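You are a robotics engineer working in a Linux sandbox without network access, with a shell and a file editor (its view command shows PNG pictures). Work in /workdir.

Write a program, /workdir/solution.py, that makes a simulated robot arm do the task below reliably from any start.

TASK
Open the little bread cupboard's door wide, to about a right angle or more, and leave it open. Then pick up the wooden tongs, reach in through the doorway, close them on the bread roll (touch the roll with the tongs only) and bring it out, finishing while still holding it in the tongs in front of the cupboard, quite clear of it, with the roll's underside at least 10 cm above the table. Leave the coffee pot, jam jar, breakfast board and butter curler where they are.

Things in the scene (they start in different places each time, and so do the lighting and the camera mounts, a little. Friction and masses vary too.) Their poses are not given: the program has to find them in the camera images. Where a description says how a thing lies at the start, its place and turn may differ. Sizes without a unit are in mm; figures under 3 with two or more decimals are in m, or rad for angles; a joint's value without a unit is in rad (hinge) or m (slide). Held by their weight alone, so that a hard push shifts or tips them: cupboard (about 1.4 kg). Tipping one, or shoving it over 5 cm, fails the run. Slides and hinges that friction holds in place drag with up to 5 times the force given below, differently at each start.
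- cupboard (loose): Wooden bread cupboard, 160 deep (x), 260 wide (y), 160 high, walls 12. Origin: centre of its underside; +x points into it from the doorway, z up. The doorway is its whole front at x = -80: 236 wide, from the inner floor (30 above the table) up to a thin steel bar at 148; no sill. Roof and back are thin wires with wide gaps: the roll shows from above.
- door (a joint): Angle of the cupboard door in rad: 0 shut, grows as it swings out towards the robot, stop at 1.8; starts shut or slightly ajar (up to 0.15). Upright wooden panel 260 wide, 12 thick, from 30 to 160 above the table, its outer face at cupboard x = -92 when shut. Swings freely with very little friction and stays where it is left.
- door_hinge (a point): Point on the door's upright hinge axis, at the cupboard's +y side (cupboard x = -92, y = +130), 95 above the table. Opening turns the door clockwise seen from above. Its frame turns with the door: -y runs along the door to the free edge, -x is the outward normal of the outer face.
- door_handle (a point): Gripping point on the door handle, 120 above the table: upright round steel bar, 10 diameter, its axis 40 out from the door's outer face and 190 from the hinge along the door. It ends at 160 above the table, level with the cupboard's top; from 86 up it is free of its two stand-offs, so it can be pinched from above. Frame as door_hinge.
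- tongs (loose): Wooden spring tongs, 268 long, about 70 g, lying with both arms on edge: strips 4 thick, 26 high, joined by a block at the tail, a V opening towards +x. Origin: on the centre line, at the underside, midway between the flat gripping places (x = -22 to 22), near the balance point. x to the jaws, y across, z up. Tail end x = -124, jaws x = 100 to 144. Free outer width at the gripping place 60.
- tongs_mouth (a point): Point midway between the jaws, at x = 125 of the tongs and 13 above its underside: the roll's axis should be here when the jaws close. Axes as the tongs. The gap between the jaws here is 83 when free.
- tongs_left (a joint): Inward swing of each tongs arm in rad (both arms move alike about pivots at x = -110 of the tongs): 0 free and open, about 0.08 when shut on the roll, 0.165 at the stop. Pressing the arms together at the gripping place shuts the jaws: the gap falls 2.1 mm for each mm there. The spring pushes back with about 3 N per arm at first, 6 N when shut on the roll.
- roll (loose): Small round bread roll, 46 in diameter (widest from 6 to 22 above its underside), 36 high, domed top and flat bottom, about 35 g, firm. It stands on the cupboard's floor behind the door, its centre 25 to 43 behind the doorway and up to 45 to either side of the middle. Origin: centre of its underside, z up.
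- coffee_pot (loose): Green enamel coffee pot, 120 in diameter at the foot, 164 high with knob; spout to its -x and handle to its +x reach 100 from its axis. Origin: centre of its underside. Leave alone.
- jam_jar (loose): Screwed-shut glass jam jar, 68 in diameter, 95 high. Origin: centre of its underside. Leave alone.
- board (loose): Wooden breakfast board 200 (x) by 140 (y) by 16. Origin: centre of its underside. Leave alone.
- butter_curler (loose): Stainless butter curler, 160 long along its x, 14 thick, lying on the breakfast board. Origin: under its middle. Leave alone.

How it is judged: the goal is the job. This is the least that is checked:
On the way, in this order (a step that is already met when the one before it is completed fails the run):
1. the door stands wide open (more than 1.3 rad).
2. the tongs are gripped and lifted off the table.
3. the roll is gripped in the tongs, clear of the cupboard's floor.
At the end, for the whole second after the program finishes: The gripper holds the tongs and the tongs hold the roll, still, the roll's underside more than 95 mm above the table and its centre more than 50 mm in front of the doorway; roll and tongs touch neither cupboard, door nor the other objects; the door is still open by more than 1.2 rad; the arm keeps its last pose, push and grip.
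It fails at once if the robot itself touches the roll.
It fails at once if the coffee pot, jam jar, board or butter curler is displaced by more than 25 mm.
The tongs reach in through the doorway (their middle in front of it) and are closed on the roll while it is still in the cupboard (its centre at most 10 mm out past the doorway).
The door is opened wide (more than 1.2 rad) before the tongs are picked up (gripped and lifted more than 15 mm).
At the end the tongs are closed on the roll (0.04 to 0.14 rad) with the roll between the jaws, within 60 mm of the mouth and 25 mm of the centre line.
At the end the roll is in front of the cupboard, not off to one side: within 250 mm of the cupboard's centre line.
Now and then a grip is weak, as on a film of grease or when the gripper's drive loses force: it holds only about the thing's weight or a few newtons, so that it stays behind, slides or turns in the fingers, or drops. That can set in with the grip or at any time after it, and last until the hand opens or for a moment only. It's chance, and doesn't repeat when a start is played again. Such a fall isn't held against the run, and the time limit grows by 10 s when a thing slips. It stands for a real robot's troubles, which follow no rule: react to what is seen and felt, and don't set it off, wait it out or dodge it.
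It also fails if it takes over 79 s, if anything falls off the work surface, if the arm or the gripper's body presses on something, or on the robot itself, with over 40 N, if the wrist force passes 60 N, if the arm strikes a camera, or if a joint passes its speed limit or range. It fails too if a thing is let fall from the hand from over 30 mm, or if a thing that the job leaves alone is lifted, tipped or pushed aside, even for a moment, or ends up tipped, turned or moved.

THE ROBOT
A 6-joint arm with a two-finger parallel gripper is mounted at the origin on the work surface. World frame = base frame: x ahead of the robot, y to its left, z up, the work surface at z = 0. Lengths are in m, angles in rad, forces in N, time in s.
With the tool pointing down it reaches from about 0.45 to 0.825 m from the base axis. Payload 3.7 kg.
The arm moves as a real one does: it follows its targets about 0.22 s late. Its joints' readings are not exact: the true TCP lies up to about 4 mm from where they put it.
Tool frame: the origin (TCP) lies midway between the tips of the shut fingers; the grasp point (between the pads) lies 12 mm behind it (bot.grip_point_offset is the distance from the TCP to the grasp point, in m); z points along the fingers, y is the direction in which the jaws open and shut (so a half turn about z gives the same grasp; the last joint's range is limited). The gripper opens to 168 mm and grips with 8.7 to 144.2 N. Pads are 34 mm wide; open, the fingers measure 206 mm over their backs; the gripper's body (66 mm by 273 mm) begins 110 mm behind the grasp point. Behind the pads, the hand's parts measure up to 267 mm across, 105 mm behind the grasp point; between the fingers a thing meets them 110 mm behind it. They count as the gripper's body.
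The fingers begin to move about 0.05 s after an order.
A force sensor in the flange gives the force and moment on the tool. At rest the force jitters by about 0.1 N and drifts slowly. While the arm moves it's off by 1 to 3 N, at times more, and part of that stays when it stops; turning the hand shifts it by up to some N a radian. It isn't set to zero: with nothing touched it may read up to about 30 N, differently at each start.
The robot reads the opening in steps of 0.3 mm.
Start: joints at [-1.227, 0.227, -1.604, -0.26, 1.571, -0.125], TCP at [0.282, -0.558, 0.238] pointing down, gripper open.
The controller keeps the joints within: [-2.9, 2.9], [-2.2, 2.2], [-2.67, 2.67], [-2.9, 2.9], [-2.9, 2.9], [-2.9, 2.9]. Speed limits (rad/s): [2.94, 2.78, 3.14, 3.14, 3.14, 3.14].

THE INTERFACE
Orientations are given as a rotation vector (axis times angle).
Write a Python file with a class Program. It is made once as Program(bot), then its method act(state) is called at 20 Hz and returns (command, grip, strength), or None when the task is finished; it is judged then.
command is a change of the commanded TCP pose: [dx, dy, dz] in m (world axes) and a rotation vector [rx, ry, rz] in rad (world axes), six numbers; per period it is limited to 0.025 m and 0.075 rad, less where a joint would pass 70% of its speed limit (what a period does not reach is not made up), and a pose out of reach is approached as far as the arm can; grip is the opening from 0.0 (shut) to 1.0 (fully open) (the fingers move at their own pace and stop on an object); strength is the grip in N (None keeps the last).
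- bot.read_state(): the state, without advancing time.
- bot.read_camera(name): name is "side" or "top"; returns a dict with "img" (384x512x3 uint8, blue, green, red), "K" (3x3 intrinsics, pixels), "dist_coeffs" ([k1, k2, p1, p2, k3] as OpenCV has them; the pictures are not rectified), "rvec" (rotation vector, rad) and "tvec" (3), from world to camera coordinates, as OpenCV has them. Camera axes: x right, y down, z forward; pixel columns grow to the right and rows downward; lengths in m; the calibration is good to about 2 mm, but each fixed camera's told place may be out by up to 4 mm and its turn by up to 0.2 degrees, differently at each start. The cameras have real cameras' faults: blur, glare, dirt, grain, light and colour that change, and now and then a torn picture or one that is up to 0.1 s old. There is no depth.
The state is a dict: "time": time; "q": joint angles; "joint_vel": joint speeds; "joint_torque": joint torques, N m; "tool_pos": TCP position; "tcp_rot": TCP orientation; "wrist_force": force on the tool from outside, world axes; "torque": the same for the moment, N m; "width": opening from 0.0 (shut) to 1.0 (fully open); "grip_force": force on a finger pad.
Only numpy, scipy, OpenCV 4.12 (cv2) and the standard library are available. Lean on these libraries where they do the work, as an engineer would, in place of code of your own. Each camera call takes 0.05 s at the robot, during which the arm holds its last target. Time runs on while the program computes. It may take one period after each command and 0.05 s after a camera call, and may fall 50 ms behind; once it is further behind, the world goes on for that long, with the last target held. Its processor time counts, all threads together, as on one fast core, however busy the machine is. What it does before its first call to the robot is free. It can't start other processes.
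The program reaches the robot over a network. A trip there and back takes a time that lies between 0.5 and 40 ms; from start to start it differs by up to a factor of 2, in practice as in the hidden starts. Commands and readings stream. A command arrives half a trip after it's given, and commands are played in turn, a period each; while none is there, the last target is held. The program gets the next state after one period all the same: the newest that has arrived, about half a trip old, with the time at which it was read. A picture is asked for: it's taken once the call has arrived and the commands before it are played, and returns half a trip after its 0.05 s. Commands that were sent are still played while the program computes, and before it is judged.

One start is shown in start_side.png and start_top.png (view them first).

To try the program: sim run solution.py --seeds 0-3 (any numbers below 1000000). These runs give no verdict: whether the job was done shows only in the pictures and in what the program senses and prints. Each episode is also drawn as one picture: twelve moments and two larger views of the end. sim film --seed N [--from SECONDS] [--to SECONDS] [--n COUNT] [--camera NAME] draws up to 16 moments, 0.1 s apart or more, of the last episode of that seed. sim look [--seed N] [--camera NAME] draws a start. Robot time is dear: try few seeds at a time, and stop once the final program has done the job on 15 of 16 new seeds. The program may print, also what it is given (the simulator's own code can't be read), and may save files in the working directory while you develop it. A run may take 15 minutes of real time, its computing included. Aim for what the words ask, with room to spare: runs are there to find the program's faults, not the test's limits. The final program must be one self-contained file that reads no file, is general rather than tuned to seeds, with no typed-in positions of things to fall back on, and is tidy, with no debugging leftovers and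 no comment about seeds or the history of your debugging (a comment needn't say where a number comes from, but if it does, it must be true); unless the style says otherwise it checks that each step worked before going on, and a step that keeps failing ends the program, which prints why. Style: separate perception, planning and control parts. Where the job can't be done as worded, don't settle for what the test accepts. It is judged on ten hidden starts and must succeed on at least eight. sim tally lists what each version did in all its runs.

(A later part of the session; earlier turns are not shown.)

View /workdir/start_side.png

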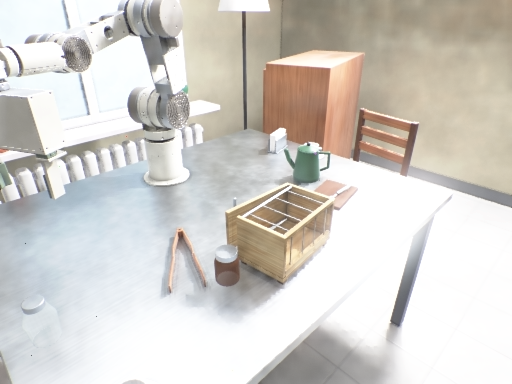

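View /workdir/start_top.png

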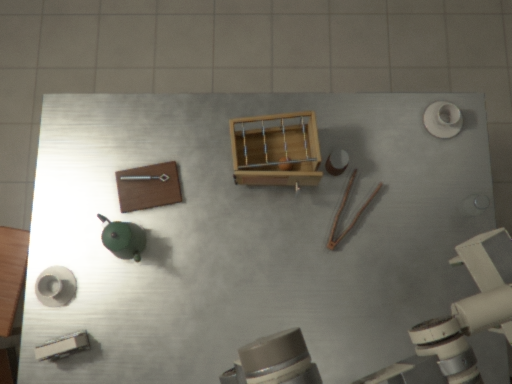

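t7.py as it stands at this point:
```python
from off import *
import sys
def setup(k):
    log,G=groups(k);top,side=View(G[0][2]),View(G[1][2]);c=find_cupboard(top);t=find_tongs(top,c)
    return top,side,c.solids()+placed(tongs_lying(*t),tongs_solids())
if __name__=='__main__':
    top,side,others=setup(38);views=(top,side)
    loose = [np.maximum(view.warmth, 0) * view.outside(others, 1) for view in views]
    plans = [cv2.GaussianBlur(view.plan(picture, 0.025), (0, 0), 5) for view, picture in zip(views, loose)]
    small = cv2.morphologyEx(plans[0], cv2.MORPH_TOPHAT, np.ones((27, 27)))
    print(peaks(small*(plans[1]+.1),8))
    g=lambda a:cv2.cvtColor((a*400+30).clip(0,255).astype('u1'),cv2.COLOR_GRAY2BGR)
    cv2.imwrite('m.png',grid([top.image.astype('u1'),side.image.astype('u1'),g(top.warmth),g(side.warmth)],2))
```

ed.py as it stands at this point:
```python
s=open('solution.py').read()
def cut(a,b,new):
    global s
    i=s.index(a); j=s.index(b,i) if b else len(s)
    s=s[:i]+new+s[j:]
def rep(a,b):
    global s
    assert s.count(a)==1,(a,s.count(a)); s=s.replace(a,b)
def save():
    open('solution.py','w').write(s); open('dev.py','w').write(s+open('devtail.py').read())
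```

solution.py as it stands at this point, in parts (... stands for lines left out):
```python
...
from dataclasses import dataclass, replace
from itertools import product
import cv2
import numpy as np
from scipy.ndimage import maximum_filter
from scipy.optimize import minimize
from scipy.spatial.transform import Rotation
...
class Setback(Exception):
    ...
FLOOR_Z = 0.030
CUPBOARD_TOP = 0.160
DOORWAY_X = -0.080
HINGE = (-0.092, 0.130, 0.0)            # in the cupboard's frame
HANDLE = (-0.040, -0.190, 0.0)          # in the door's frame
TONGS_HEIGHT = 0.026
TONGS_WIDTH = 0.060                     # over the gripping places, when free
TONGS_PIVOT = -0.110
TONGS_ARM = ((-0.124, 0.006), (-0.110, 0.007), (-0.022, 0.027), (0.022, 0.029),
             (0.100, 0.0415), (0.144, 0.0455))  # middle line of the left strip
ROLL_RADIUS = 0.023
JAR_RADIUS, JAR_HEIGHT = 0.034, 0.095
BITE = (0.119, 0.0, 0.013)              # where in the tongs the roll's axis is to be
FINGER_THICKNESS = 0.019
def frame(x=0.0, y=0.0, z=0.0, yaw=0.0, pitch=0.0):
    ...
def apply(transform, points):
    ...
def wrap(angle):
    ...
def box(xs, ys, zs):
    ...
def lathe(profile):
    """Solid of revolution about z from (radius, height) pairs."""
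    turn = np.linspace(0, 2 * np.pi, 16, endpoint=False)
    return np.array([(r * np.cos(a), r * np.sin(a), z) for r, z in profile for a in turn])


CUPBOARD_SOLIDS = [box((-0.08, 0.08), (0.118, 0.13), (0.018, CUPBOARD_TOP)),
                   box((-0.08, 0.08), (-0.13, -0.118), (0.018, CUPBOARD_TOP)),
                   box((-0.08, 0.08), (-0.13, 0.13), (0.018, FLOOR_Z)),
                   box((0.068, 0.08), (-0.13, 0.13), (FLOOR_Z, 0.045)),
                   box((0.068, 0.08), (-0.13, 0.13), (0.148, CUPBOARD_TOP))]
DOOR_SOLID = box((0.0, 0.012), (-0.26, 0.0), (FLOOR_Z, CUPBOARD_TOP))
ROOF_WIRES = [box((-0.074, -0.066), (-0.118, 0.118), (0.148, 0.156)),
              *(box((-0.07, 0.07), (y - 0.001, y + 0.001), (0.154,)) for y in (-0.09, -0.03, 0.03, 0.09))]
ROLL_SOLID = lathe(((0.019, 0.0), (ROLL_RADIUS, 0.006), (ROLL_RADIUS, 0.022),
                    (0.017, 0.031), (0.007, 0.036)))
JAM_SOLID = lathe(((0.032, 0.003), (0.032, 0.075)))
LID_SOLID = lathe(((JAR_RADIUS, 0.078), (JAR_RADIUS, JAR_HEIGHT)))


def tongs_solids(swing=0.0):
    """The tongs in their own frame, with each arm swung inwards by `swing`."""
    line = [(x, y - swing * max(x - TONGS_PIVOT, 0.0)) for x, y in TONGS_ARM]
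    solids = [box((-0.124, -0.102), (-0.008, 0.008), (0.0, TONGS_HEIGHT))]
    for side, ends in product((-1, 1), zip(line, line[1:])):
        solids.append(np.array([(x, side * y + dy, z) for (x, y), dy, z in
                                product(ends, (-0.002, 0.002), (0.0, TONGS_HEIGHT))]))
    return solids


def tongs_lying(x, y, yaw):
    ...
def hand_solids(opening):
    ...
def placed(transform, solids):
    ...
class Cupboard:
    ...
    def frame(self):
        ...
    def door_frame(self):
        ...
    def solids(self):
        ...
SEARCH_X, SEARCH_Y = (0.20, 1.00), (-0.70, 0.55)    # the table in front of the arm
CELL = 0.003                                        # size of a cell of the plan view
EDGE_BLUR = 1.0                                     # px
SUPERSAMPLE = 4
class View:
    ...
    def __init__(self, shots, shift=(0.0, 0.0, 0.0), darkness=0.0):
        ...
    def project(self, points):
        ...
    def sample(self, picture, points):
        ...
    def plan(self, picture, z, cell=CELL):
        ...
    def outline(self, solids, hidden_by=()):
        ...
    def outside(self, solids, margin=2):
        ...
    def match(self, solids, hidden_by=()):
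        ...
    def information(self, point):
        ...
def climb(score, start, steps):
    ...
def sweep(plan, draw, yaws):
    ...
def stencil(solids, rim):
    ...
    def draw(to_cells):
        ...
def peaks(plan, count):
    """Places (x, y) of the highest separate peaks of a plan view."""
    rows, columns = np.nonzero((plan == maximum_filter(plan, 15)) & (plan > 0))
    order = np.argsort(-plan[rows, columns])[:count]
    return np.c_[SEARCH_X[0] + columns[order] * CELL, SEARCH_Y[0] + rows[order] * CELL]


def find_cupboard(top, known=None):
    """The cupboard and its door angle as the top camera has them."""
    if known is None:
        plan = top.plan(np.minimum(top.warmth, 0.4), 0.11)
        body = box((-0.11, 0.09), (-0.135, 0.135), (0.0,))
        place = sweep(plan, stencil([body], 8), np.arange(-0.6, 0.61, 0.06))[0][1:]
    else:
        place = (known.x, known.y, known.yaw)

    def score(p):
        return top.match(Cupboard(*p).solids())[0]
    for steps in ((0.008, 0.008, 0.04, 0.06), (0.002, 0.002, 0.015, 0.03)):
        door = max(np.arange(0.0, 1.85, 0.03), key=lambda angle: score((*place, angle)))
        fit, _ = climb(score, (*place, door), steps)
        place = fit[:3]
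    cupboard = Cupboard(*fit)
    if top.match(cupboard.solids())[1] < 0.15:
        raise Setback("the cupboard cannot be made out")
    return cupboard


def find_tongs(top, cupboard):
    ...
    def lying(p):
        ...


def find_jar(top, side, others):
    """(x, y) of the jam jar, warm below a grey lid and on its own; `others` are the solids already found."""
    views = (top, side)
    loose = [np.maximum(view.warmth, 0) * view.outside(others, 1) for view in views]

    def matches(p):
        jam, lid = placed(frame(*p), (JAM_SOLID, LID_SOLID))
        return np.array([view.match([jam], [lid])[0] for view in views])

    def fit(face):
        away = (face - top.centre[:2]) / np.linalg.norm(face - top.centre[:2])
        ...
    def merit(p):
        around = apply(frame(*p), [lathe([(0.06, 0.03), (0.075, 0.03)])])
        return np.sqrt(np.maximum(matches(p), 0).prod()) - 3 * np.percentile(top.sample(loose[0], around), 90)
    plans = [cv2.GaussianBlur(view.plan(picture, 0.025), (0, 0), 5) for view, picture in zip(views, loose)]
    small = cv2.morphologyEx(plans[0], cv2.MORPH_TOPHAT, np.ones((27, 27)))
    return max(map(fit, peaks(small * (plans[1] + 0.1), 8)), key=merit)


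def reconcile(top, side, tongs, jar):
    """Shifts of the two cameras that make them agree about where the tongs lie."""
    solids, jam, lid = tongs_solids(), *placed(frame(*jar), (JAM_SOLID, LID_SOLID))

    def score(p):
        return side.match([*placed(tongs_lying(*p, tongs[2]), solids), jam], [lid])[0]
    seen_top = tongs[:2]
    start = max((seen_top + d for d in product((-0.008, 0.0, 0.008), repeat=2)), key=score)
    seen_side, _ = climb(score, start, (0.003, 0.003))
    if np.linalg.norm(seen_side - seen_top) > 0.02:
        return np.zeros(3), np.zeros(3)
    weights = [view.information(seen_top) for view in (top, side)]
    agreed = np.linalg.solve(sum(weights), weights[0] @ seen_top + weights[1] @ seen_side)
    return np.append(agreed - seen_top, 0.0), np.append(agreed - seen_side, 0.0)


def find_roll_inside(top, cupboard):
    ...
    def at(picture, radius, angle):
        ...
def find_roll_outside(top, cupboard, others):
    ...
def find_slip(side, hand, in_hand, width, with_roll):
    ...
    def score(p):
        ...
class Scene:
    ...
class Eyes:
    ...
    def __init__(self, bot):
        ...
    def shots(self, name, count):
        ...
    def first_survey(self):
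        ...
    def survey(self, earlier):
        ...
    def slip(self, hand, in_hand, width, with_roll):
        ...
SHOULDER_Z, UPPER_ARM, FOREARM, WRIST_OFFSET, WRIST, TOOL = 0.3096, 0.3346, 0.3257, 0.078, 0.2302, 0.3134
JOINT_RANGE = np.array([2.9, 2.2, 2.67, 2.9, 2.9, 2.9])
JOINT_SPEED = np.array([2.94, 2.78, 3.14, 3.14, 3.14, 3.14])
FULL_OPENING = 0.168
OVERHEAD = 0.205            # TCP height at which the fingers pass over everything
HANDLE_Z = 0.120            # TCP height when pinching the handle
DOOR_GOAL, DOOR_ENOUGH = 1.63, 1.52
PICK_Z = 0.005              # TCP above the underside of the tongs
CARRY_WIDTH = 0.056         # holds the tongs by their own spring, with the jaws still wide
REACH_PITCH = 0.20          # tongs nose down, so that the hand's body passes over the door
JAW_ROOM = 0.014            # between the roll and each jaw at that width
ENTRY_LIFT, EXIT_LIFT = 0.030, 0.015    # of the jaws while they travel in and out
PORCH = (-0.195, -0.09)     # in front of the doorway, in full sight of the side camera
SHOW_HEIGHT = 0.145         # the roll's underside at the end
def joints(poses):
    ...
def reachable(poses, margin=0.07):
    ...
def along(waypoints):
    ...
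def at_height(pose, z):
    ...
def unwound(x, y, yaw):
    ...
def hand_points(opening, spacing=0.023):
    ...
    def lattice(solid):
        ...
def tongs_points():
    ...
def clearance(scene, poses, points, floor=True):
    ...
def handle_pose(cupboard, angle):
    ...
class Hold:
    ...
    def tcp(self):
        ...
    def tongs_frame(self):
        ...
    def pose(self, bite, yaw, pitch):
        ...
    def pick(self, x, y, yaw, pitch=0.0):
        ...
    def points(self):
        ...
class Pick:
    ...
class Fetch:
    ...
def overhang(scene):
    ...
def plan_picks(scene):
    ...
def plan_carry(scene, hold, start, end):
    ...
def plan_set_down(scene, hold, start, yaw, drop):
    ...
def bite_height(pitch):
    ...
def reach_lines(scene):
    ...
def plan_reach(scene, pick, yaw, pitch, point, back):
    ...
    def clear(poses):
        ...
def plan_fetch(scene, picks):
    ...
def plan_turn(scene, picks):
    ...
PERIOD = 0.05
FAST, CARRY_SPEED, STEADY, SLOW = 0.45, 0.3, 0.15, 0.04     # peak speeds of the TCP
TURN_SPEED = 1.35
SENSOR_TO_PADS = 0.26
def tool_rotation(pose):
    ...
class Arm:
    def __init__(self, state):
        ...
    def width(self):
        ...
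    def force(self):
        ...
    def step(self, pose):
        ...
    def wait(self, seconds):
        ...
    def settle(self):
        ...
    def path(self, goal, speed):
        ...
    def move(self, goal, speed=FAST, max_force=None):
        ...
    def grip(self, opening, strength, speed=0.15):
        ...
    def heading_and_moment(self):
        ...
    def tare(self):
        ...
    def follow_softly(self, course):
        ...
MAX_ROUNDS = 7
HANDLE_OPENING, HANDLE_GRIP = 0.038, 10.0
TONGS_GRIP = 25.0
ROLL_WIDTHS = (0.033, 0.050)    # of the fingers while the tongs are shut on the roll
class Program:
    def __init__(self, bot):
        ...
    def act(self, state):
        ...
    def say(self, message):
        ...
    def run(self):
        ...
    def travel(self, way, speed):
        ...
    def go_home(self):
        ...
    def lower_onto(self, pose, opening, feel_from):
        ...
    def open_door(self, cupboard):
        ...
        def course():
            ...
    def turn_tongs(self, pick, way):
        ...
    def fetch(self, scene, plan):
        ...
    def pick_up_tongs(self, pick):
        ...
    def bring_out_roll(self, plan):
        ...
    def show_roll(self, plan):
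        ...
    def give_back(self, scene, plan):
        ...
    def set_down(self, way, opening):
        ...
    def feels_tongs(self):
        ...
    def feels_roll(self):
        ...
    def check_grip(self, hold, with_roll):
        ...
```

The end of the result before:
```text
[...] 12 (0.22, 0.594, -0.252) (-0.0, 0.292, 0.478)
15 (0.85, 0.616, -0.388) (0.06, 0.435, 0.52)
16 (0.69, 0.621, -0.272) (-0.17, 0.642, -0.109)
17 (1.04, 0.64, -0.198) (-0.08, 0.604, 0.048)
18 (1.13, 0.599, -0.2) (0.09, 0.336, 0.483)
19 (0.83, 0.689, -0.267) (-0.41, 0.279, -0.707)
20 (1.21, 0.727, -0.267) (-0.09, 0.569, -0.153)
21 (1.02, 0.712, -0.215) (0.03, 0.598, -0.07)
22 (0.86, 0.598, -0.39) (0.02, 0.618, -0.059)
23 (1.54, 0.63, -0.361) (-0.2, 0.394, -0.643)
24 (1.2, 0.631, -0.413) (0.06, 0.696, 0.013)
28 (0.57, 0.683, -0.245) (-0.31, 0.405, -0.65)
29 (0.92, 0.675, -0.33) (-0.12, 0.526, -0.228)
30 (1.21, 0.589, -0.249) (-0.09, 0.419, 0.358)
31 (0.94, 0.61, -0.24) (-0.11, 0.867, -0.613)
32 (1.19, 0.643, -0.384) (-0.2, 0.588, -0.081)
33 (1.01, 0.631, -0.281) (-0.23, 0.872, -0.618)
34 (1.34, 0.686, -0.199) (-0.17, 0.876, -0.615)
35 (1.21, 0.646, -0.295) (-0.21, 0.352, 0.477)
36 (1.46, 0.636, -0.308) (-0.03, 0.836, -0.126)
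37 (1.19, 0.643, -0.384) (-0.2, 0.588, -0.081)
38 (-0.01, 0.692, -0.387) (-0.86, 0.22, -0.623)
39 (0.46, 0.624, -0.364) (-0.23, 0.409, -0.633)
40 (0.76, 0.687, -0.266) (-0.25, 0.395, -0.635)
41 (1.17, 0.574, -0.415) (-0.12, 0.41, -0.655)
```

```bash
cd /workdir; python3 - <<'E'
from t7 import *
out=[]
for k in (38,12,39):
  top,side,o=setup(k);j=find_jar(top,side,o);jam,lid=placed(frame(*j),(JAM_SOLID,LID_SOLID))
  for v in (top,side):
    print(k,v.match([jam],[lid]),climb(lambda p:v.match([apply(frame(*p),JAM_SOLID)],[apply(frame(*p),LID_SOLID)])[0],j,(.01,.01)),j)
    x,y=v.project([*j,.04])[0].astype(int);W=np.s_[y-30:y+30,x-30:x+30]
    out+=[draw(v,[jam,lid],W,5),cv2.resize(cv2.cvtColor((v.warmth[W]*400+30).clip(0,255).astype('u1'),cv2.COLOR_GRAY2BGR),None,fx=5,fy=5)]
cv2.imwrite('m.png',grid(out,4))
E
```

View /workdir/m.png

```text
38 (1.4577246099101222, 0.3290482523681118) (array([ 0.693 , -0.3877]), 1.4683589271040332) [ 0.692 -0.387]
38 (-0.0007597025352316347, -0.00013093873320047116) (array([ 0.6848, -0.3749]), 0.9758558279105205) [ 0.692 -0.387]
12 (0.9044884673717948, 0.22099682134215334) (array([ 0.5938, -0.2531]), 0.9177463306656569) [ 0.5945 -0.2517]
12 (0.05327390521039071, 0.009985920958340477) (array([ 0.5853, -0.2414]), 0.220382595363381) [ 0.5945 -0.2517]
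39 (1.096494698305957, 0.25241855280026426) (array([ 0.626 , -0.3624]), 1.1964043081195628) [ 0.6239 -0.3638]
39 (0.2442641046431739, 0.04359766480606376) (array([ 0.6082, -0.3606]), 1.4058875826483146) [ 0.6239 -0.3638]
```

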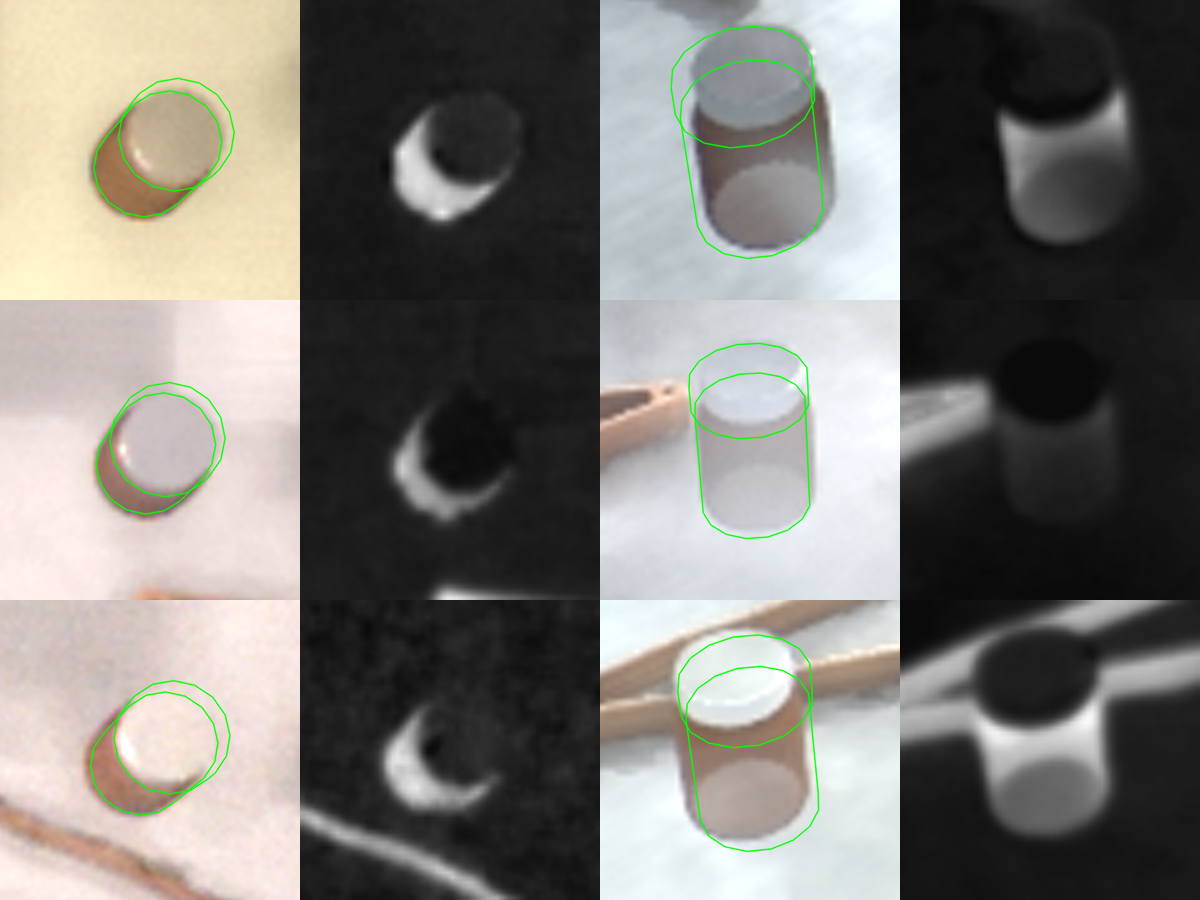

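```bash
cd /workdir; cat > t8.py <<'E'
from t7 import *
K=[0,1,2,3,5,7,9,11,15,17,18,20,21,23,29,30,33,38,39,41]
V=[];P=[]
for k in K:
    top,side,o=setup(k);j=find_jar(top,side,o);V.append((top,side));P.append([j.copy(),j.copy()])
def sh(s): return lathe(((s[0],.003),(s[0],s[1]))),lathe(((s[2],s[3]),(s[2],.095)))
def m(v,p,S): return v.match([apply(frame(*p),S[0])],[apply(frame(*p),S[1])])[0]
s=np.array([.034,.08,.030,.084])
for it in range(4):
    S=sh(s)
    for v,p in zip(V,P):
        for i in (0,1): p[i]=climb(lambda q:m(v[i],q,S),p[i],(-.008,.008))[0]
    s,f=climb(lambda s:(lambda S:sum(m(v[i],p[i],S) for v,p in zip(V,P) for i in (0,1)))(sh(s)),s,[.002]*4);print(s,f)
d=np.array([p[1]-p[0] for p in P])*1e3;print(d.mean(0),d.std(0))
E
python3 t8.py
```

```text
[0.0313 0.0804 0.0321 0.0844] 54.92451897534202
[0.0313 0.0834 0.0313 0.0823] 56.12299082353531
[0.0312 0.0833 0.0312 0.0814] 56.57655441365664
[0.0312 0.0837 0.031  0.0806] 56.79611937730354
[ 1.3772 -1.0965] [4.1804 3.6295]
```

```bash
cd /workdir; python3 - <<'E'
from ed import *
cut('JAM_SOLID =','\n\ndef tongs_solids','''JAM_SOLID = lathe(((0.0312, 0.003), (0.0312, 0.082)))
LID_SOLID = lathe(((0.0312, 0.081), (0.0312, JAR_HEIGHT)))
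''')
rep('def find_cupboard','''def blend(views, places):
    """One place on the table from each camera's own idea of it."""
    weights = [view.information(place) for view, place in zip(views, places)]
    return np.linalg.solve(sum(weights), sum(weight @ place for weight, place in zip(weights, places)))


def find_cupboard''')
cut('    def matches(p):','def reconcile','''    def fit(view, centre, spread):
        def score(p):
            jam, lid = placed(frame(*p), (JAM_SOLID, LID_SOLID))
            return view.match([jam], [lid])[0]
        start = max((centre + d for d in product((-spread, 0.0, spread), repeat=2)), key=score)
        return climb(score, start, (0.004, 0.004))

    def candidate(face):
        away = (face - top.centre[:2]) / np.linalg.norm(face - top.centre[:2])
        seen_top, top_score = fit(top, face + 0.02 * away, 0.012)
        seen_side, side_score = fit(side, seen_top, 0.007)
        if np.linalg.norm(seen_side - seen_top) > 0.022:
            seen_side, side_score = seen_top, 0.0
        around = top.sample(loose[0], apply(frame(*seen_top), [lathe([(0.06, 0.03), (0.075, 0.03)])]))
        merit = np.sqrt(max(top_score, 0.0) * max(side_score, 0.05)) - 3 * np.percentile(around, 90)
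        return merit, blend(views, (seen_top, seen_side))
    plans = [cv2.GaussianBlur(view.plan(picture, 0.025), (0, 0), 5) for view, picture in zip(views, loose)]
    small = cv2.morphologyEx(plans[0], cv2.MORPH_TOPHAT, np.ones((27, 27)))
    return max(map(candidate, peaks(small * (plans[1] + 0.1), 8)), key=lambda found: found[0])[1]


''')
rep('''    weights = [view.information(seen_top) for view in (top, side)]
    agreed = np.linalg.solve(sum(weights), weights[0] @ seen_top + weights[1] @ seen_side)
''','''    agreed = blend((top, side), (seen_top, seen_side))
''')
save()
E
python3 - <<'E'
from t7 import *
src=open('solution.py').read().replace("return max(map(candidate, peaks(small * (plans[1] + 0.1), 8)), key=lambda found: found[0])[1]","return sorted([(round(float(m),2),*p.round(3)) for m,p in map(candidate, peaks(small * (plans[1] + 0.1), 8))])[::-1]")
import types,sys;m=types.ModuleType('mm');sys.modules['mm']=m;exec(src,m.__dict__)
R=[]
for k in [0,1,2,3,4,5,7,8,9,10,11,12]+list(range(15,25))+list(range(28,42)):
    r=m.find_jar(*setup(k));o=[x for x in r if np.hypot(x[1]-r[0][1],x[2]-r[0][2])>.03];R.append((k,*r[0],o[0][0]))
print(*R)
E
cat solution.py
```

```text
(0, 1.44, 0.655, -0.284, -0.06) (1, 2.02, 0.715, -0.207, -0.06) (2, 1.26, 0.649, -0.282, -0.0) (3, 1.29, 0.658, -0.272, -0.04) (4, 0.67, 0.574, -0.398, 0.04) (5, 1.89, 0.713, -0.287, -0.53) (7, 1.41, 0.677, -0.235, -0.23) (8, 1.38, 0.564, -0.402, -0.26) (9, 1.26, 0.583, -0.39, -0.0) (10, 1.08, 0.602, -0.393, 0.13) (11, 1.44, 0.67, -0.274, -0.23) (12, 0.45, 0.592, -0.248, 0.14) (15, 0.98, 0.617, -0.388, 0.06) (16, 1.03, 0.621, -0.271, -0.09) (17, 1.1, 0.64, -0.198, -0.12) (18, 1.38, 0.598, -0.198, 0.19) (19, 0.87, 0.689, -0.267, -0.39) (20, 1.29, 0.726, -0.266, -0.13) (21, 1.2, 0.712, -0.215, 0.08) (22, 1.1, 0.601, -0.389, 0.02) (23, 1.71, 0.63, -0.362, -0.12) (24, 1.59, 0.631, -0.412, 0.07) (28, 0.96, 0.68, -0.243, -0.27) (29, 1.14, 0.675, -0.332, -0.08) (30, 1.49, 0.588, -0.248, -0.06) (31,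 1.22, 0.61, -0.241, -0.05) (32, 1.27, 0.643, -0.384, -0.07) (33, 1.13, 0.63, -0.28, -0.12) (34, 1.39, 0.685, -0.199, -0.1) (35, 1.63, 0.646, -0.294, -0.16) (36, 1.52, 0.636, -0.308, 0.09) (37, 1.27, 0.643, -0.384, -0.07) (38, 1.25, 0.69, -0.382, -0.37) (39, 1.28, 0.62, -0.363, -0.17) (40, 0.88, 0.686, -0.264, -0.17) (41, 1.29, 0.575, -0.415, -0.09)
"""Open the bread cupboard, pick up the tongs and fetch the roll with them.

Parts: shapes (what things look like), perception (where they are), planning (how the
hand may move), control (moving it) and the task that ties them together.
Lengths are in m, angles in rad, forces in N.
"""
from dataclasses import dataclass, replace
from itertools import product

import cv2
import numpy as np
from scipy.ndimage import maximum_filter
from scipy.optimize import minimize
from scipy.spatial.transform import Rotation

cv2.setNumThreads(1)


class Setback(Exception):
    """A step did not work; the message says why."""


# ======================================================================================
# Shapes. A thing is a list of convex solids, each an array of corner points.
# ======================================================================================

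FLOOR_Z = 0.030
CUPBOARD_TOP = 0.160
DOORWAY_X = -0.080
HINGE = (-0.092, 0.130, 0.0)            # in the cupboard's frame
HANDLE = (-0.040, -0.190, 0.0)          # in the door's frame
TONGS_HEIGHT = 0.026
TONGS_WIDTH = 0.060                     # over the gripping places, when free
TONGS_PIVOT = -0.110
TONGS_ARM = ((-0.124, 0.006), (-0.110, 0.007), (-0.022, 0.027), (0.022, 0.029),
             (0.100, 0.0415), (0.144, 0.0455))  # middle line of the left strip
ROLL_RADIUS = 0.023
JAR_RADIUS, JAR_HEIGHT = 0.034, 0.095
BITE = (0.119, 0.0, 0.013)              # where in the tongs the roll's axis is to be
FINGER_THICKNESS = 0.019


def frame(x=0.0, y=0.0, z=0.0, yaw=0.0, pitch=0.0):
    """4x4 transform; a positive pitch dips the x axis."""
    c, s, cp, sp = np.cos(yaw), np.sin(yaw), np.cos(pitch), np.sin(pitch)
    return np.array([[c * cp, -s, c * sp, x], [s * cp, c, s * sp, y],
                     [-sp, 0.0, cp, z], [0.0, 0.0, 0.0, 1.0]])


def apply(transform, points):
    return np.asarray(points) @ transform[:3, :3].T + transform[:3, 3]


def wrap(angle):
    return (angle + np.pi) % (2 * np.pi) - np.pi


def box(xs, ys, zs):
    return np.array(list(product(xs, ys, zs)))


def lathe(profile):
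    """Solid of revolution about z from (radius, height) pairs."""
    turn = np.linspace(0, 2 * np.pi, 16, endpoint=False)
    return np.array([(r * np.cos(a), r * np.sin(a), z) for r, z in profile for a in turn])


CUPBOARD_SOLIDS = [box((-0.08, 0.08), (0.118, 0.13), (0.018, CUPBOARD_TOP)),
                   box((-0.08, 0.08), (-0.13, -0.118), (0.018, CUPBOARD_TOP)),
                   box((-0.08, 0.08), (-0.13, 0.13), (0.018, FLOOR_Z)),
                   box((0.068, 0.08), (-0.13, 0.13), (FLOOR_Z, 0.045)),
                   box((0.068, 0.08), (-0.13, 0.13), (0.148, CUPBOARD_TOP))]
DOOR_SOLID = box((0.0, 0.012), (-0.26, 0.0), (FLOOR_Z, CUPBOARD_TOP))
ROOF_WIRES = [box((-0.074, -0.066), (-0.118, 0.118), (0.148, 0.156)),
              *(box((-0.07, 0.07), (y - 0.001, y + 0.001), (0.154,)) for y in (-0.09, -0.03, 0.03, 0.09))]
ROLL_SOLID = lathe(((0.019, 0.0), (ROLL_RADIUS, 0.006), (ROLL_RADIUS, 0.022),
                    (0.017, 0.031), (0.007, 0.036)))
JAM_SOLID = lathe(((0.0312, 0.003), (0.0312, 0.082)))
LID_SOLID = lathe(((0.0312, 0.081), (0.0312, JAR_HEIGHT)))


def tongs_solids(swing=0.0):
    """The tongs in their own frame, with each arm swung inwards by `swing`."""
    line = [(x, y - swing * max(x - TONGS_PIVOT, 0.0)) for x, y in TONGS_ARM]
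    solids = [box((-0.124, -0.102), (-0.008, 0.008), (0.0, TONGS_HEIGHT))]
    for side, ends in product((-1, 1), zip(line, line[1:])):
        solids.append(np.array([(x, side * y + dy, z) for (x, y), dy, z in
                                product(ends, (-0.002, 0.002), (0.0, TONGS_HEIGHT))]))
    return solids


def tongs_lying(x, y, yaw):
    return frame(x, y, 0.0, yaw)


def hand_solids(opening):
    """Body, left and right finger, in the hand's frame (origin at the TCP, z up the fingers)."""
    finger = box((-0.017, 0.017), (opening / 2, opening / 2 + FINGER_THICKNESS), (0.0, 0.117))
    return [box((-0.033, 0.033), (-0.137, 0.137), (0.117, 0.24)), finger, finger * (1, -1, 1)]


def placed(transform, solids):
    return [apply(transform, solid) for solid in solids]


@dataclass(frozen=True)
class Cupboard:
    x: float
    y: float
    yaw: float
    door: float

    @property
    def frame(self):
        return frame(self.x, self.y, 0.0, self.yaw)

    @property
    def door_frame(self):
        return self.frame @ frame(*HINGE, -self.door)

    def solids(self):
        return placed(self.frame, CUPBOARD_SOLIDS) + [apply(self.door_frame, DOOR_SOLID)]


# ======================================================================================
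# Perception. Wood, bread and jam are warm in colour and the table is not, so outlines of
# the known shapes are fitted to the edges of a red-over-blue picture.
# ======================================================================================

SEARCH_X, SEARCH_Y = (0.20, 1.00), (-0.70, 0.55)    # the table in front of the arm
CELL = 0.003                                        # size of a cell of the plan view
EDGE_BLUR = 1.0                                     # px
SUPERSAMPLE = 4


class View:
    """The median of a few pictures from one camera, with its calibration.

    `shift` corrects the camera's place. `darkness` lets dark count as warm, for things seen
    against glare, which washes out their colour.
    """

    def __init__(self, shots, shift=(0.0, 0.0, 0.0), darkness=0.0):
        shot = shots[0]
        self.K, self.dist, self.rvec = shot["K"], shot["dist_coeffs"], shot["rvec"]
        self.rotation = cv2.Rodrigues(self.rvec)[0]
        self.tvec = shot["tvec"] - self.rotation @ shift
        self.centre = -self.rotation.T @ self.tvec
        self.image = np.median([s["img"] for s in shots], axis=0).astype(np.float32)
        self.log = np.log(cv2.GaussianBlur(self.image, (0, 0), 0.6) + 6.0)
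        warmth = self.log[..., 2] - self.log[..., 0]
        table = np.median(self.plan(warmth, 0.0, cell=0.03))
        self.warmth = np.clip(warmth - table, -0.05, 0.8)
        cue = self.warmth - darkness * self.log[..., 0]
        self.edges = -cv2.Laplacian(cv2.GaussianBlur(cue, (0, 0), EDGE_BLUR), -1)

    def project(self, points):
        local = np.reshape(points, (-1, 3)) @ self.rotation.T + self.tvec
        x, y = local[:, 0] / local[:, 2], local[:, 1] / local[:, 2]
        k1, k2, p1, p2, k3 = self.dist
        r2 = x * x + y * y
        radial = 1 + r2 * (k1 + r2 * (k2 + r2 * k3))
        bent = np.c_[x * radial + 2 * p1 * x * y + p2 * (r2 + 2 * x * x),
                     y * radial + 2 * p2 * x * y + p1 * (r2 + 2 * y * y)]
        return bent * self.K.diagonal()[:2] + self.K[:2, 2]

    def sample(self, picture, points):
        """Values of `picture` at a 2-D array of world points."""
        pixels = self.project(points).astype(np.float32).reshape(*points.shape[:2], 2)
        return cv2.remap(picture, pixels, None, cv2.INTER_LINEAR, borderMode=cv2.BORDER_REPLICATE)

    def plan(self, picture, z, cell=CELL):
        """`picture` laid out on the level plane at height z: columns are x, rows are y."""
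        x, y = np.meshgrid(np.arange(*SEARCH_X, cell), np.arange(*SEARCH_Y, cell))
        return self.sample(picture, np.dstack([x, y, np.full_like(x, z)]))

    def outline(self, solids, hidden_by=()):
        """Share of each pixel that the solids cover, and the window of the picture it is for."""
        shapes = [*solids, *hidden_by]
        pixels = self.project(np.vstack(shapes))
        size = np.array(self.warmth.shape[::-1])
        low = np.clip(np.floor(pixels.min(0)).astype(int) - 4, 0, size - 2)
        high = np.clip(np.ceil(pixels.max(0)).astype(int) + 5, low + 2, size)
        fine = np.round(((pixels - low + 0.5) * SUPERSAMPLE - 0.5) * 16).astype(np.int32)
        canvas = np.zeros((high - low)[::-1] * SUPERSAMPLE, np.uint8)
        for i, corners in enumerate(np.split(fine, np.cumsum([len(s) for s in shapes])[:-1])):
            cv2.fillConvexPoly(canvas, cv2.convexHull(corners), 255 * (i < len(solids)), shift=4)
        cover = cv2.resize(canvas, tuple(high - low), interpolation=cv2.INTER_AREA)
        return cover.astype(np.float32) / 255, np.s_[low[1]:high[1], low[0]:high[0]]

    def outside(self, solids, margin=2):
        """1 where the picture shows none of the solids, 0 within `margin` pixels of them."""
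        covered = np.zeros(self.warmth.shape, np.uint8)
        cover, window = self.outline(solids)
        covered[window] = cover > 0
        return 1.0 - cv2.dilate(covered, np.ones((2 * margin + 1,) * 2)).astype(np.float32)

    def match(self, solids, hidden_by=()):
        """How well the solids' outline lies on warm edges: (score, mean step across it)."""
        cover, window = self.outline(solids, hidden_by)
        smooth = cv2.GaussianBlur(cover, (0, 0), EDGE_BLUR)
        energy = 1e-3 - float(np.vdot(cover, cv2.Laplacian(smooth, -1)))
        overlap = float(np.vdot(cover, self.edges[window]))
        return overlap / np.sqrt(energy), overlap / energy

    def information(self, point):
        """Weight of this camera's idea of a place on the table: less along its line of sight."""
        ray = np.append(point, 0.0) - self.centre
        ray /= np.linalg.norm(ray)
        return np.eye(2) - np.outer(ray[:2], ray[:2])


def climb(score, start, steps):
    """The parameters near `start` that make `score` greatest, and that score."""
    start, steps = np.asarray(start, float), np.asarray(steps, float)
    simplex = np.vstack([np.zeros(len(start)), np.eye(len(start))])
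    best = minimize(lambda u: -score(start + u * steps), simplex[0], method="Nelder-Mead",
                    options=dict(initial_simplex=simplex, xatol=0.06, fatol=np.inf, maxfev=160))
    return start + best.x * steps, -best.fun


def sweep(plan, draw, yaws):
    """Match a drawing, turned to each yaw, all over a plan view: [(score, x, y, yaw)], best first.

    `draw(to_cells)` returns a template whose middle is the thing's origin.
    """
    found = []
    for yaw in yaws:
        template = draw(lambda points: apply(frame(yaw=yaw), points)[:, :2] / CELL)
        response = cv2.filter2D(plan, -1, template, borderType=cv2.BORDER_CONSTANT)
        _, score, _, (column, row) = cv2.minMaxLoc(response)
        found.append((score, SEARCH_X[0] + column * CELL, SEARCH_Y[0] + row * CELL, yaw))
    return sorted(found, reverse=True)


def stencil(solids, rim):
    """A `draw` for sweep: the solids from above, less a band of blur `rim` (cells) round them."""
    half = int(max(np.hypot(*s[:, :2].T).max() for s in solids) / CELL + 2 * rim)

    def draw(to_cells):
        canvas = np.zeros((2 * half + 1,) * 2, np.uint8)
        for solid in solids:
            corners = np.round((to_cells(solid) + half) * 16).astype(np.int32)
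            cv2.fillConvexPoly(canvas, cv2.convexHull(corners), 1, shift=4)
        shape = canvas.astype(np.float32)
        return (cv2.GaussianBlur(shape, (0, 0), rim / 4) - cv2.GaussianBlur(shape, (0, 0), rim))
    return draw


def peaks(plan, count):
    """Places (x, y) of the highest separate peaks of a plan view."""
    rows, columns = np.nonzero((plan == maximum_filter(plan, 15)) & (plan > 0))
    order = np.argsort(-plan[rows, columns])[:count]
    return np.c_[SEARCH_X[0] + columns[order] * CELL, SEARCH_Y[0] + rows[order] * CELL]


def blend(views, places):
    """One place on the table from each camera's own idea of it."""
    weights = [view.information(place) for view, place in zip(views, places)]
    return np.linalg.solve(sum(weights), sum(weight @ place for weight, place in zip(weights, places)))


def find_cupboard(top, known=None):
    """The cupboard and its door angle as the top camera has them."""
    if known is None:
        plan = top.plan(np.minimum(top.warmth, 0.4), 0.11)
        body = box((-0.11, 0.09), (-0.135, 0.135), (0.0,))
        place = sweep(plan, stencil([body], 8), np.arange(-0.6, 0.61, 0.06))[0][1:]
    else:
        place = (known.x, known.y, known.yaw)

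    def score(p):
        return top.match(Cupboard(*p).solids())[0]
    for steps in ((0.008, 0.008, 0.04, 0.06), (0.002, 0.002, 0.015, 0.03)):
        door = max(np.arange(0.0, 1.85, 0.03), key=lambda angle: score((*place, angle)))
        fit, _ = climb(score, (*place, door), steps)
        place = fit[:3]
    cupboard = Cupboard(*fit)
    if top.match(cupboard.solids())[1] < 0.15:
        raise Setback("the cupboard cannot be made out")
    return cupboard


def find_tongs(top, cupboard):
    """(x, y, yaw) of the tongs lying on the table, as the top camera has them."""
    solids = tongs_solids()
    thin = cv2.morphologyEx(top.warmth, cv2.MORPH_TOPHAT, np.ones((9, 9)))
    plan = top.plan(np.minimum(thin, 0.3) * top.outside(cupboard.solids()), TONGS_HEIGHT / 2)
    guesses = sweep(plan, stencil(solids, 4), np.arange(-np.pi, np.pi, 0.08))

    def lying(p):
        return placed(tongs_lying(*p), solids)
    fits = [climb(lambda p: top.match(lying(p))[0], guess[1:], (0.004, 0.004, 0.03))
            for guess in guesses[:3]]
    pose, _ = max(fits, key=lambda fit: fit[1])
    if top.match(lying(pose))[1] < 0.12:
        raise Setback("the tongs cannot be made out")
    return pose


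def find_jar(top, side, others):
    """(x, y) of the jam jar, warm below a grey lid and on its own; `others` are the solids already found."""
    views = (top, side)
    loose = [np.maximum(view.warmth, 0) * view.outside(others, 1) for view in views]

    def fit(view, centre, spread):
        def score(p):
            jam, lid = placed(frame(*p), (JAM_SOLID, LID_SOLID))
            return view.match([jam], [lid])[0]
        start = max((centre + d for d in product((-spread, 0.0, spread), repeat=2)), key=score)
        return climb(score, start, (0.004, 0.004))

    def candidate(face):
        away = (face - top.centre[:2]) / np.linalg.norm(face - top.centre[:2])
< truncated lines 316-691 >
...plan_reach(scene, pick, yaw, pitch, point, back):
    """The whole fetch for one pick and one line of reach, or None if it is not clear."""
    hold, up = pick.hold, np.array([0.0, 0.0, 1.0])
    hand, tongs = hold.points()

    def clear(poses):
        return (reachable(poses) and clearance(scene, poses, hand) > 0.01
                and clearance(scene, poses, tongs, floor=False) > 0.002)
    bite = hold.pose(point, yaw, pitch)
    if not clear([bite]):
        return None
    # Out in the open the hand leans away from the base, which lets it come closer to it.
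    open_pitch = REACH_PITCH - min(hold.lean, 0.0)
    porch_xy = apply(scene.cupboard.frame, (*PORCH, 0.0))
    porch = hold.pose(porch_xy + up * (point[2] + back[2] + ENTRY_LIFT), yaw, open_pitch)
    show = hold.pose(porch_xy + up * (SHOW_HEIGHT + bite_height(pitch)), yaw, open_pitch)
    enter, leave = ([hold.pose(point + back + up * lift, yaw, max(pitch, open_pitch)),
                     hold.pose(point + up * lift, yaw, pitch)] for lift in (ENTRY_LIFT, EXIT_LIFT))
    leave = [*leave[::-1], porch]
    carry = clear(along([porch, *enter, bite, *leave, show])) and plan_carry(scene, hold, pick.lifted, porch)
    return Fetch(pick, carry, enter, bite, leave, show) if carry else None


def plan_fetch(scene, picks):
    """The best fetch, or None. A roll too deep for anything else is taken nearer the jaws' tips."""
    for short, pick, (yaw, pitch, point, back) in product((0.0, 0.008, 0.014), picks, reach_lines(scene)):
        plan = plan_reach(scene, pick, yaw, pitch, point - apply(frame(yaw=yaw), (short, 0.0, 0.0)), back)
        if plan:
            return plan
    return None


def plan_turn(scene, picks):
    """A pick and a way that set the tongs down pointing more away from the base, if that helps."""
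    x, y, yaw = scene.tongs
    turn = np.clip(wrap(np.arctan2(y, x) - yaw), -1.2, 1.2)
    for pick in picks[:3]:
        way = plan_set_down(scene, pick.hold, pick.lifted, pick.pose[3] + turn, 0.002)
        if way:
            after = replace(scene, tongs=np.array([*way[-1][:2], yaw + turn]))
            if plan_fetch(after, plan_picks(after)):
                return pick, way
            break
    raise Setback("there is no clear way to the roll")


# ======================================================================================
# Control. Motions are generators that yield one command per period.
# ======================================================================================

PERIOD = 0.05
FAST, CARRY_SPEED, STEADY, SLOW = 0.45, 0.3, 0.15, 0.04     # peak speeds of the TCP
TURN_SPEED = 1.35
SENSOR_TO_PADS = 0.26


def tool_rotation(pose):
    return Rotation.from_euler("ZYX", (pose[3], pose[4], np.pi))


class Arm:
    def __init__(self, state):
        self.state = state
        yaw, pitch, _ = Rotation.from_rotvec(state["tcp_rot"]).as_euler("ZYX")
        self.pose = np.array([*state["tool_pos"], yaw, pitch])      # as commanded
        self.opening, self.strength = self.width, 20.0              # as commanded
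        self.idle_readings = []                                     # (heading, moment), nothing touched

    @property
    def width(self):
        return self.state["width"] * FULL_OPENING

    @property
    def force(self):
        return np.array(self.state["wrist_force"])

    def step(self, pose):
        turn = (tool_rotation(pose) * tool_rotation(self.pose).inv()).as_rotvec()
        command = np.r_[pose[:3] - self.pose[:3], turn]
        self.pose = np.array(pose)
        yield command, self.opening / FULL_OPENING, self.strength

    def wait(self, seconds):
        for _ in range(round(seconds / PERIOD)):
            yield from self.step(self.pose)

    def settle(self):
        """Wait until the arm has caught up with its target."""
        yield from self.wait(0.25)
        for _ in range(20):
            if np.linalg.norm(self.state["tool_pos"] - self.pose[:3]) < 0.0015 \
                    and np.abs(self.state["joint_vel"]).max() < 0.03:
                return
            yield from self.step(self.pose)

    def path(self, goal, speed):
        """Poses, one per period, on a smooth straight move within the joints' speed limits."""
        if np.allclose(goal, self.pose):
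            return []
        line = np.linspace(self.pose, goal, 30)
        if not reachable(line, margin=0.02):
            raise Setback("a pose on the way is out of reach")
        distance = np.linalg.norm(goal[:3] - self.pose[:3])
        cruise = max(distance / speed, np.linalg.norm(goal[3:] - self.pose[3:]) / TURN_SPEED,
                     (np.abs(np.diff(joints(line), axis=0)) * 29 / (0.55 * JOINT_SPEED)).max())
        ramp = np.hanning(11 if speed > SLOW else 5)[1:-1]
        pace = np.convolve(np.ones(1 + int(cruise / PERIOD)), ramp)
        return self.pose + np.outer(np.cumsum(pace) / pace.sum(), goal - self.pose)

    def move(self, goal, speed=FAST, max_force=None):
        """Go straight to `goal`; with `max_force`, back off and give up on meeting something."""
        rest, way = self.force, self.path(goal, speed)
        for i, pose in enumerate(way):
            yield from self.step(pose)
            if max_force and np.linalg.norm(self.force - rest) > max_force:
                for earlier in way[max(i - 10, 0):i][::-2]:
                    yield from self.step(earlier)
                raise Setback("the hand met something on its way")

    def grip(self, opening, strength, speed=0.15):
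        """Move the fingers to an opening and wait for them to stop."""
        self.strength = strength
        for self.opening in np.linspace(self.width, opening, 2 + int(abs(opening - self.width) / speed / PERIOD))[1:]:
            yield from self.step(self.pose)
        yield from self.wait(0.25)

    def heading_and_moment(self):
        """The hand's x axis and the level part of the wrist's moment, each as x + iy."""
        heading = Rotation.from_rotvec(self.state["tcp_rot"]).apply((1.0, 0.0, 0.0))
        return complex(*heading[:2]), complex(*self.state["torque"][:2])

    def tare(self):
        """Note what the wrist reads with the hand upright, at rest and touching nothing."""
        for _ in range(4):
            self.idle_readings.append(self.heading_and_moment())
            yield from self.step(self.pose)

    def follow_softly(self, course):
        """Follow (pose, opening) pairs while giving way to any push along the jaws.

        The push is taken from the wrist's moment, which is far less noisy than its force. Part
        of the sensor's offset stays put and part turns with the hand; the tares tell them apart.
        """
        headings, moments = np.transpose(self.idle_readings)
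        fixed, turning = np.linalg.lstsq(np.c_[np.ones(len(headings)), headings], moments, rcond=0.02)[0]
        give = 0.0
        for pose, self.opening in course:
            heading, moment = self.heading_and_moment()
            push = ((moment - fixed) / heading - turning).real / SENSOR_TO_PADS
            give = np.clip(give + 0.0016 * np.clip(push - np.clip(push, -0.7, 0.7), -3, 3) * PERIOD, -0.015, 0.015)
            self.trace = (push, give)
            yield from self.step(pose + give * np.array([-np.sin(pose[3]), np.cos(pose[3]), 0, 0, 0]))


# ======================================================================================
# The task. Every round starts from the arm's home with a fresh look at the table; a step
# that goes wrong puts down what the hand holds and ends the round.
# ======================================================================================

MAX_ROUNDS = 7
HANDLE_OPENING, HANDLE_GRIP = 0.038, 10.0
TONGS_GRIP = 25.0
ROLL_WIDTHS = (0.033, 0.050)    # of the fingers while the tongs are shut on the roll


class Program:
    def __init__(self, bot):
        self.eyes = Eyes(bot)
        self.arm = Arm(bot.read_state())
        self.home = self.arm.pose
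        self.steps = self.run()

    def act(self, state):
        self.arm.state = state
        return next(self.steps, None)

    def say(self, message):
        print(f"{self.arm.state['time']:5.1f} s: {message}")

    def run(self):
        scene = None
        for _ in range(MAX_ROUNDS):
            try:
                yield from self.go_home()
                scene = self.eyes.survey(scene) if scene else self.eyes.first_survey()
                if scene.cupboard.door <= DOOR_ENOUGH:
                    reason = "the door is not wide open"
                    yield from self.open_door(scene.cupboard)
                    continue
                if scene.roll is None:
                    raise Setback("the roll cannot be made out")
                picks = plan_picks(scene)
                plan = plan_fetch(scene, picks)
                if plan is None:
                    reason = "the tongs point the wrong way"
                    yield from self.turn_tongs(*plan_turn(scene, picks))
                    continue
                yield from self.fetch(scene, plan)
                self.say("done: the roll is held in the tongs in front of the open cupboard")
                return
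            except Setback as setback:
                reason = setback
                self.say(f"setback: {reason}")
        self.say(f"giving up: {reason}")

    def travel(self, way, speed):
        for pose in way:
            yield from self.arm.move(pose, speed)
        yield from self.arm.settle()

    def go_home(self):
        if not np.allclose(self.arm.pose, self.home):
            yield from self.travel([at_height(self.arm.pose, OVERHEAD), self.home], FAST)

    def lower_onto(self, pose, opening, feel_from):
        """Bring the open fingers down round a thing, slowly and feeling from the given height on."""
        arm = self.arm
        arm.opening = opening
        yield from arm.move(at_height(pose, OVERHEAD))
        yield from arm.move(at_height(pose, feel_from), 0.25)
        yield from arm.settle()
        yield from arm.move(pose, SLOW, max_force=6.0)
        yield from arm.settle()

    def open_door(self, cupboard):
        arm = self.arm
        start = handle_pose(cupboard, cupboard.door)
        yield from arm.tare()
        yield from self.lower_onto(start, HANDLE_OPENING, CUPBOARD_TOP + 0.012)
        yield from arm.tare()
        arm.strength = HANDLE_GRIP

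        def course():
            for opening in np.r_[np.linspace(HANDLE_OPENING, 0.026, 4), np.linspace(0.025, 0.006, 26), np.zeros(6)]:
                yield start, opening
            share = np.r_[(1 - np.cos(np.linspace(0, np.pi, 66))) / 2, np.ones(10)]
            for angle in cupboard.door + share * (DOOR_GOAL - cupboard.door):
                if arm.width < 0.005:
                    raise Setback("the handle is not in the fingers")
                yield handle_pose(cupboard, angle), 0.0
        try:
            yield from arm.follow_softly(course())
        except Setback:
            yield from arm.grip(HANDLE_OPENING, HANDLE_GRIP, 0.08)
            raise
        yield from arm.grip(HANDLE_OPENING, HANDLE_GRIP, 0.08)

    def turn_tongs(self, pick, way):
        yield from self.pick_up_tongs(pick)
        yield from self.set_down(way, pick.opening)

    def fetch(self, scene, plan):
        yield from self.pick_up_tongs(plan.pick)
        yield from self.travel(plan.carry, CARRY_SPEED)
        try:
            self.check_grip(plan.pick.hold, with_roll=False)
            yield from self.bring_out_roll(plan)
            yield from self.show_roll(plan)
        except Setback:
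            yield from self.give_back(scene, plan)
            raise

    def pick_up_tongs(self, pick):
        arm = self.arm
        yield from self.lower_onto(pick.pose, pick.opening, 2 * TONGS_HEIGHT)
        yield from arm.grip(CARRY_WIDTH, TONGS_GRIP, 0.05)
        yield from arm.move(pick.lifted, 0.08)
        yield from arm.wait(0.3)
        if not self.feels_tongs():
            yield from self.set_down([pick.pose], pick.opening)
            raise Setback("the tongs did not come up firmly")

    def bring_out_roll(self, plan):
        """Reach in from the porch, shut the tongs on the roll and come back, with it or without."""
        arm = self.arm
        outside, above = plan.enter
        yield from arm.move(outside, STEADY)
        try:
            yield from arm.move(above, 0.1, max_force=8.0)
            yield from arm.move(plan.bite, SLOW, max_force=8.0)
        except Setback:
            yield from self.travel([outside, plan.leave[-1]], STEADY)
            raise
        yield from arm.settle()
        if self.feels_tongs():
            yield from arm.grip(0.024, TONGS_GRIP, 0.035)
            if self.feels_roll():
                arm.opening = 0.0
            else:
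                yield from arm.grip(CARRY_WIDTH, TONGS_GRIP)
        yield from self.travel(plan.leave, STEADY)

    def show_roll(self, plan):
        self.check_grip(plan.pick.hold, with_roll=True)
        yield from self.travel([plan.show], STEADY)
        self.check_grip(plan.pick.hold, with_roll=True)
        yield from self.arm.wait(0.1)
        if not self.feels_roll():
            raise Setback("the roll is not in the tongs")

    def give_back(self, scene, plan):
        """From the porch, set down what the hand holds: the roll nearby, empty tongs where they lay."""
        arm, pick = self.arm, plan.pick
        way = [*plan.carry[::-1], pick.lifted, at_height(pick.pose, pick.pose[2] + 0.006)]
        if self.feels_roll():
            way = plan_set_down(scene, pick.hold, arm.pose, arm.pose[3], 0.009) or way
        elif arm.state["grip_force"] > 0.1:
            yield from arm.grip(CARRY_WIDTH, TONGS_GRIP)
        else:
            way = []
        yield from self.set_down(way, pick.opening)

    def set_down(self, way, opening):
        for pose in way:
            yield from self.arm.move(pose, 0.1 if pose is way[-1] else CARRY_SPEED)
        yield from self.arm.settle()
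        yield from self.arm.grip(opening, TONGS_GRIP, 0.08)

    def feels_tongs(self):
        return self.arm.state["grip_force"] > 1.5 and abs(self.arm.width - CARRY_WIDTH) < 0.0025

    def feels_roll(self):
        return self.arm.state["grip_force"] > 4.0 and ROLL_WIDTHS[0] < self.arm.width < ROLL_WIDTHS[1]

    def check_grip(self, hold, with_roll):
        """Raise unless the fingers and the side camera both say that the grip is as it should be."""
        arm = self.arm
        if not (self.feels_roll() if with_roll else self.feels_tongs()):
            holds_tongs = with_roll and arm.state["grip_force"] > 1.5
            raise Setback("the roll is not in the tongs" if holds_tongs else "the grip on the tongs is lost")
        forward, up, pitch = self.eyes.slip(frame(*arm.pose), hold.tongs_frame, arm.width, with_roll)
        if max(abs(forward), abs(up)) > 0.025 or not -0.08 < pitch < (0.17 if with_roll else 0.12):
            raise Setback("the tongs have slipped in the fingers")
```

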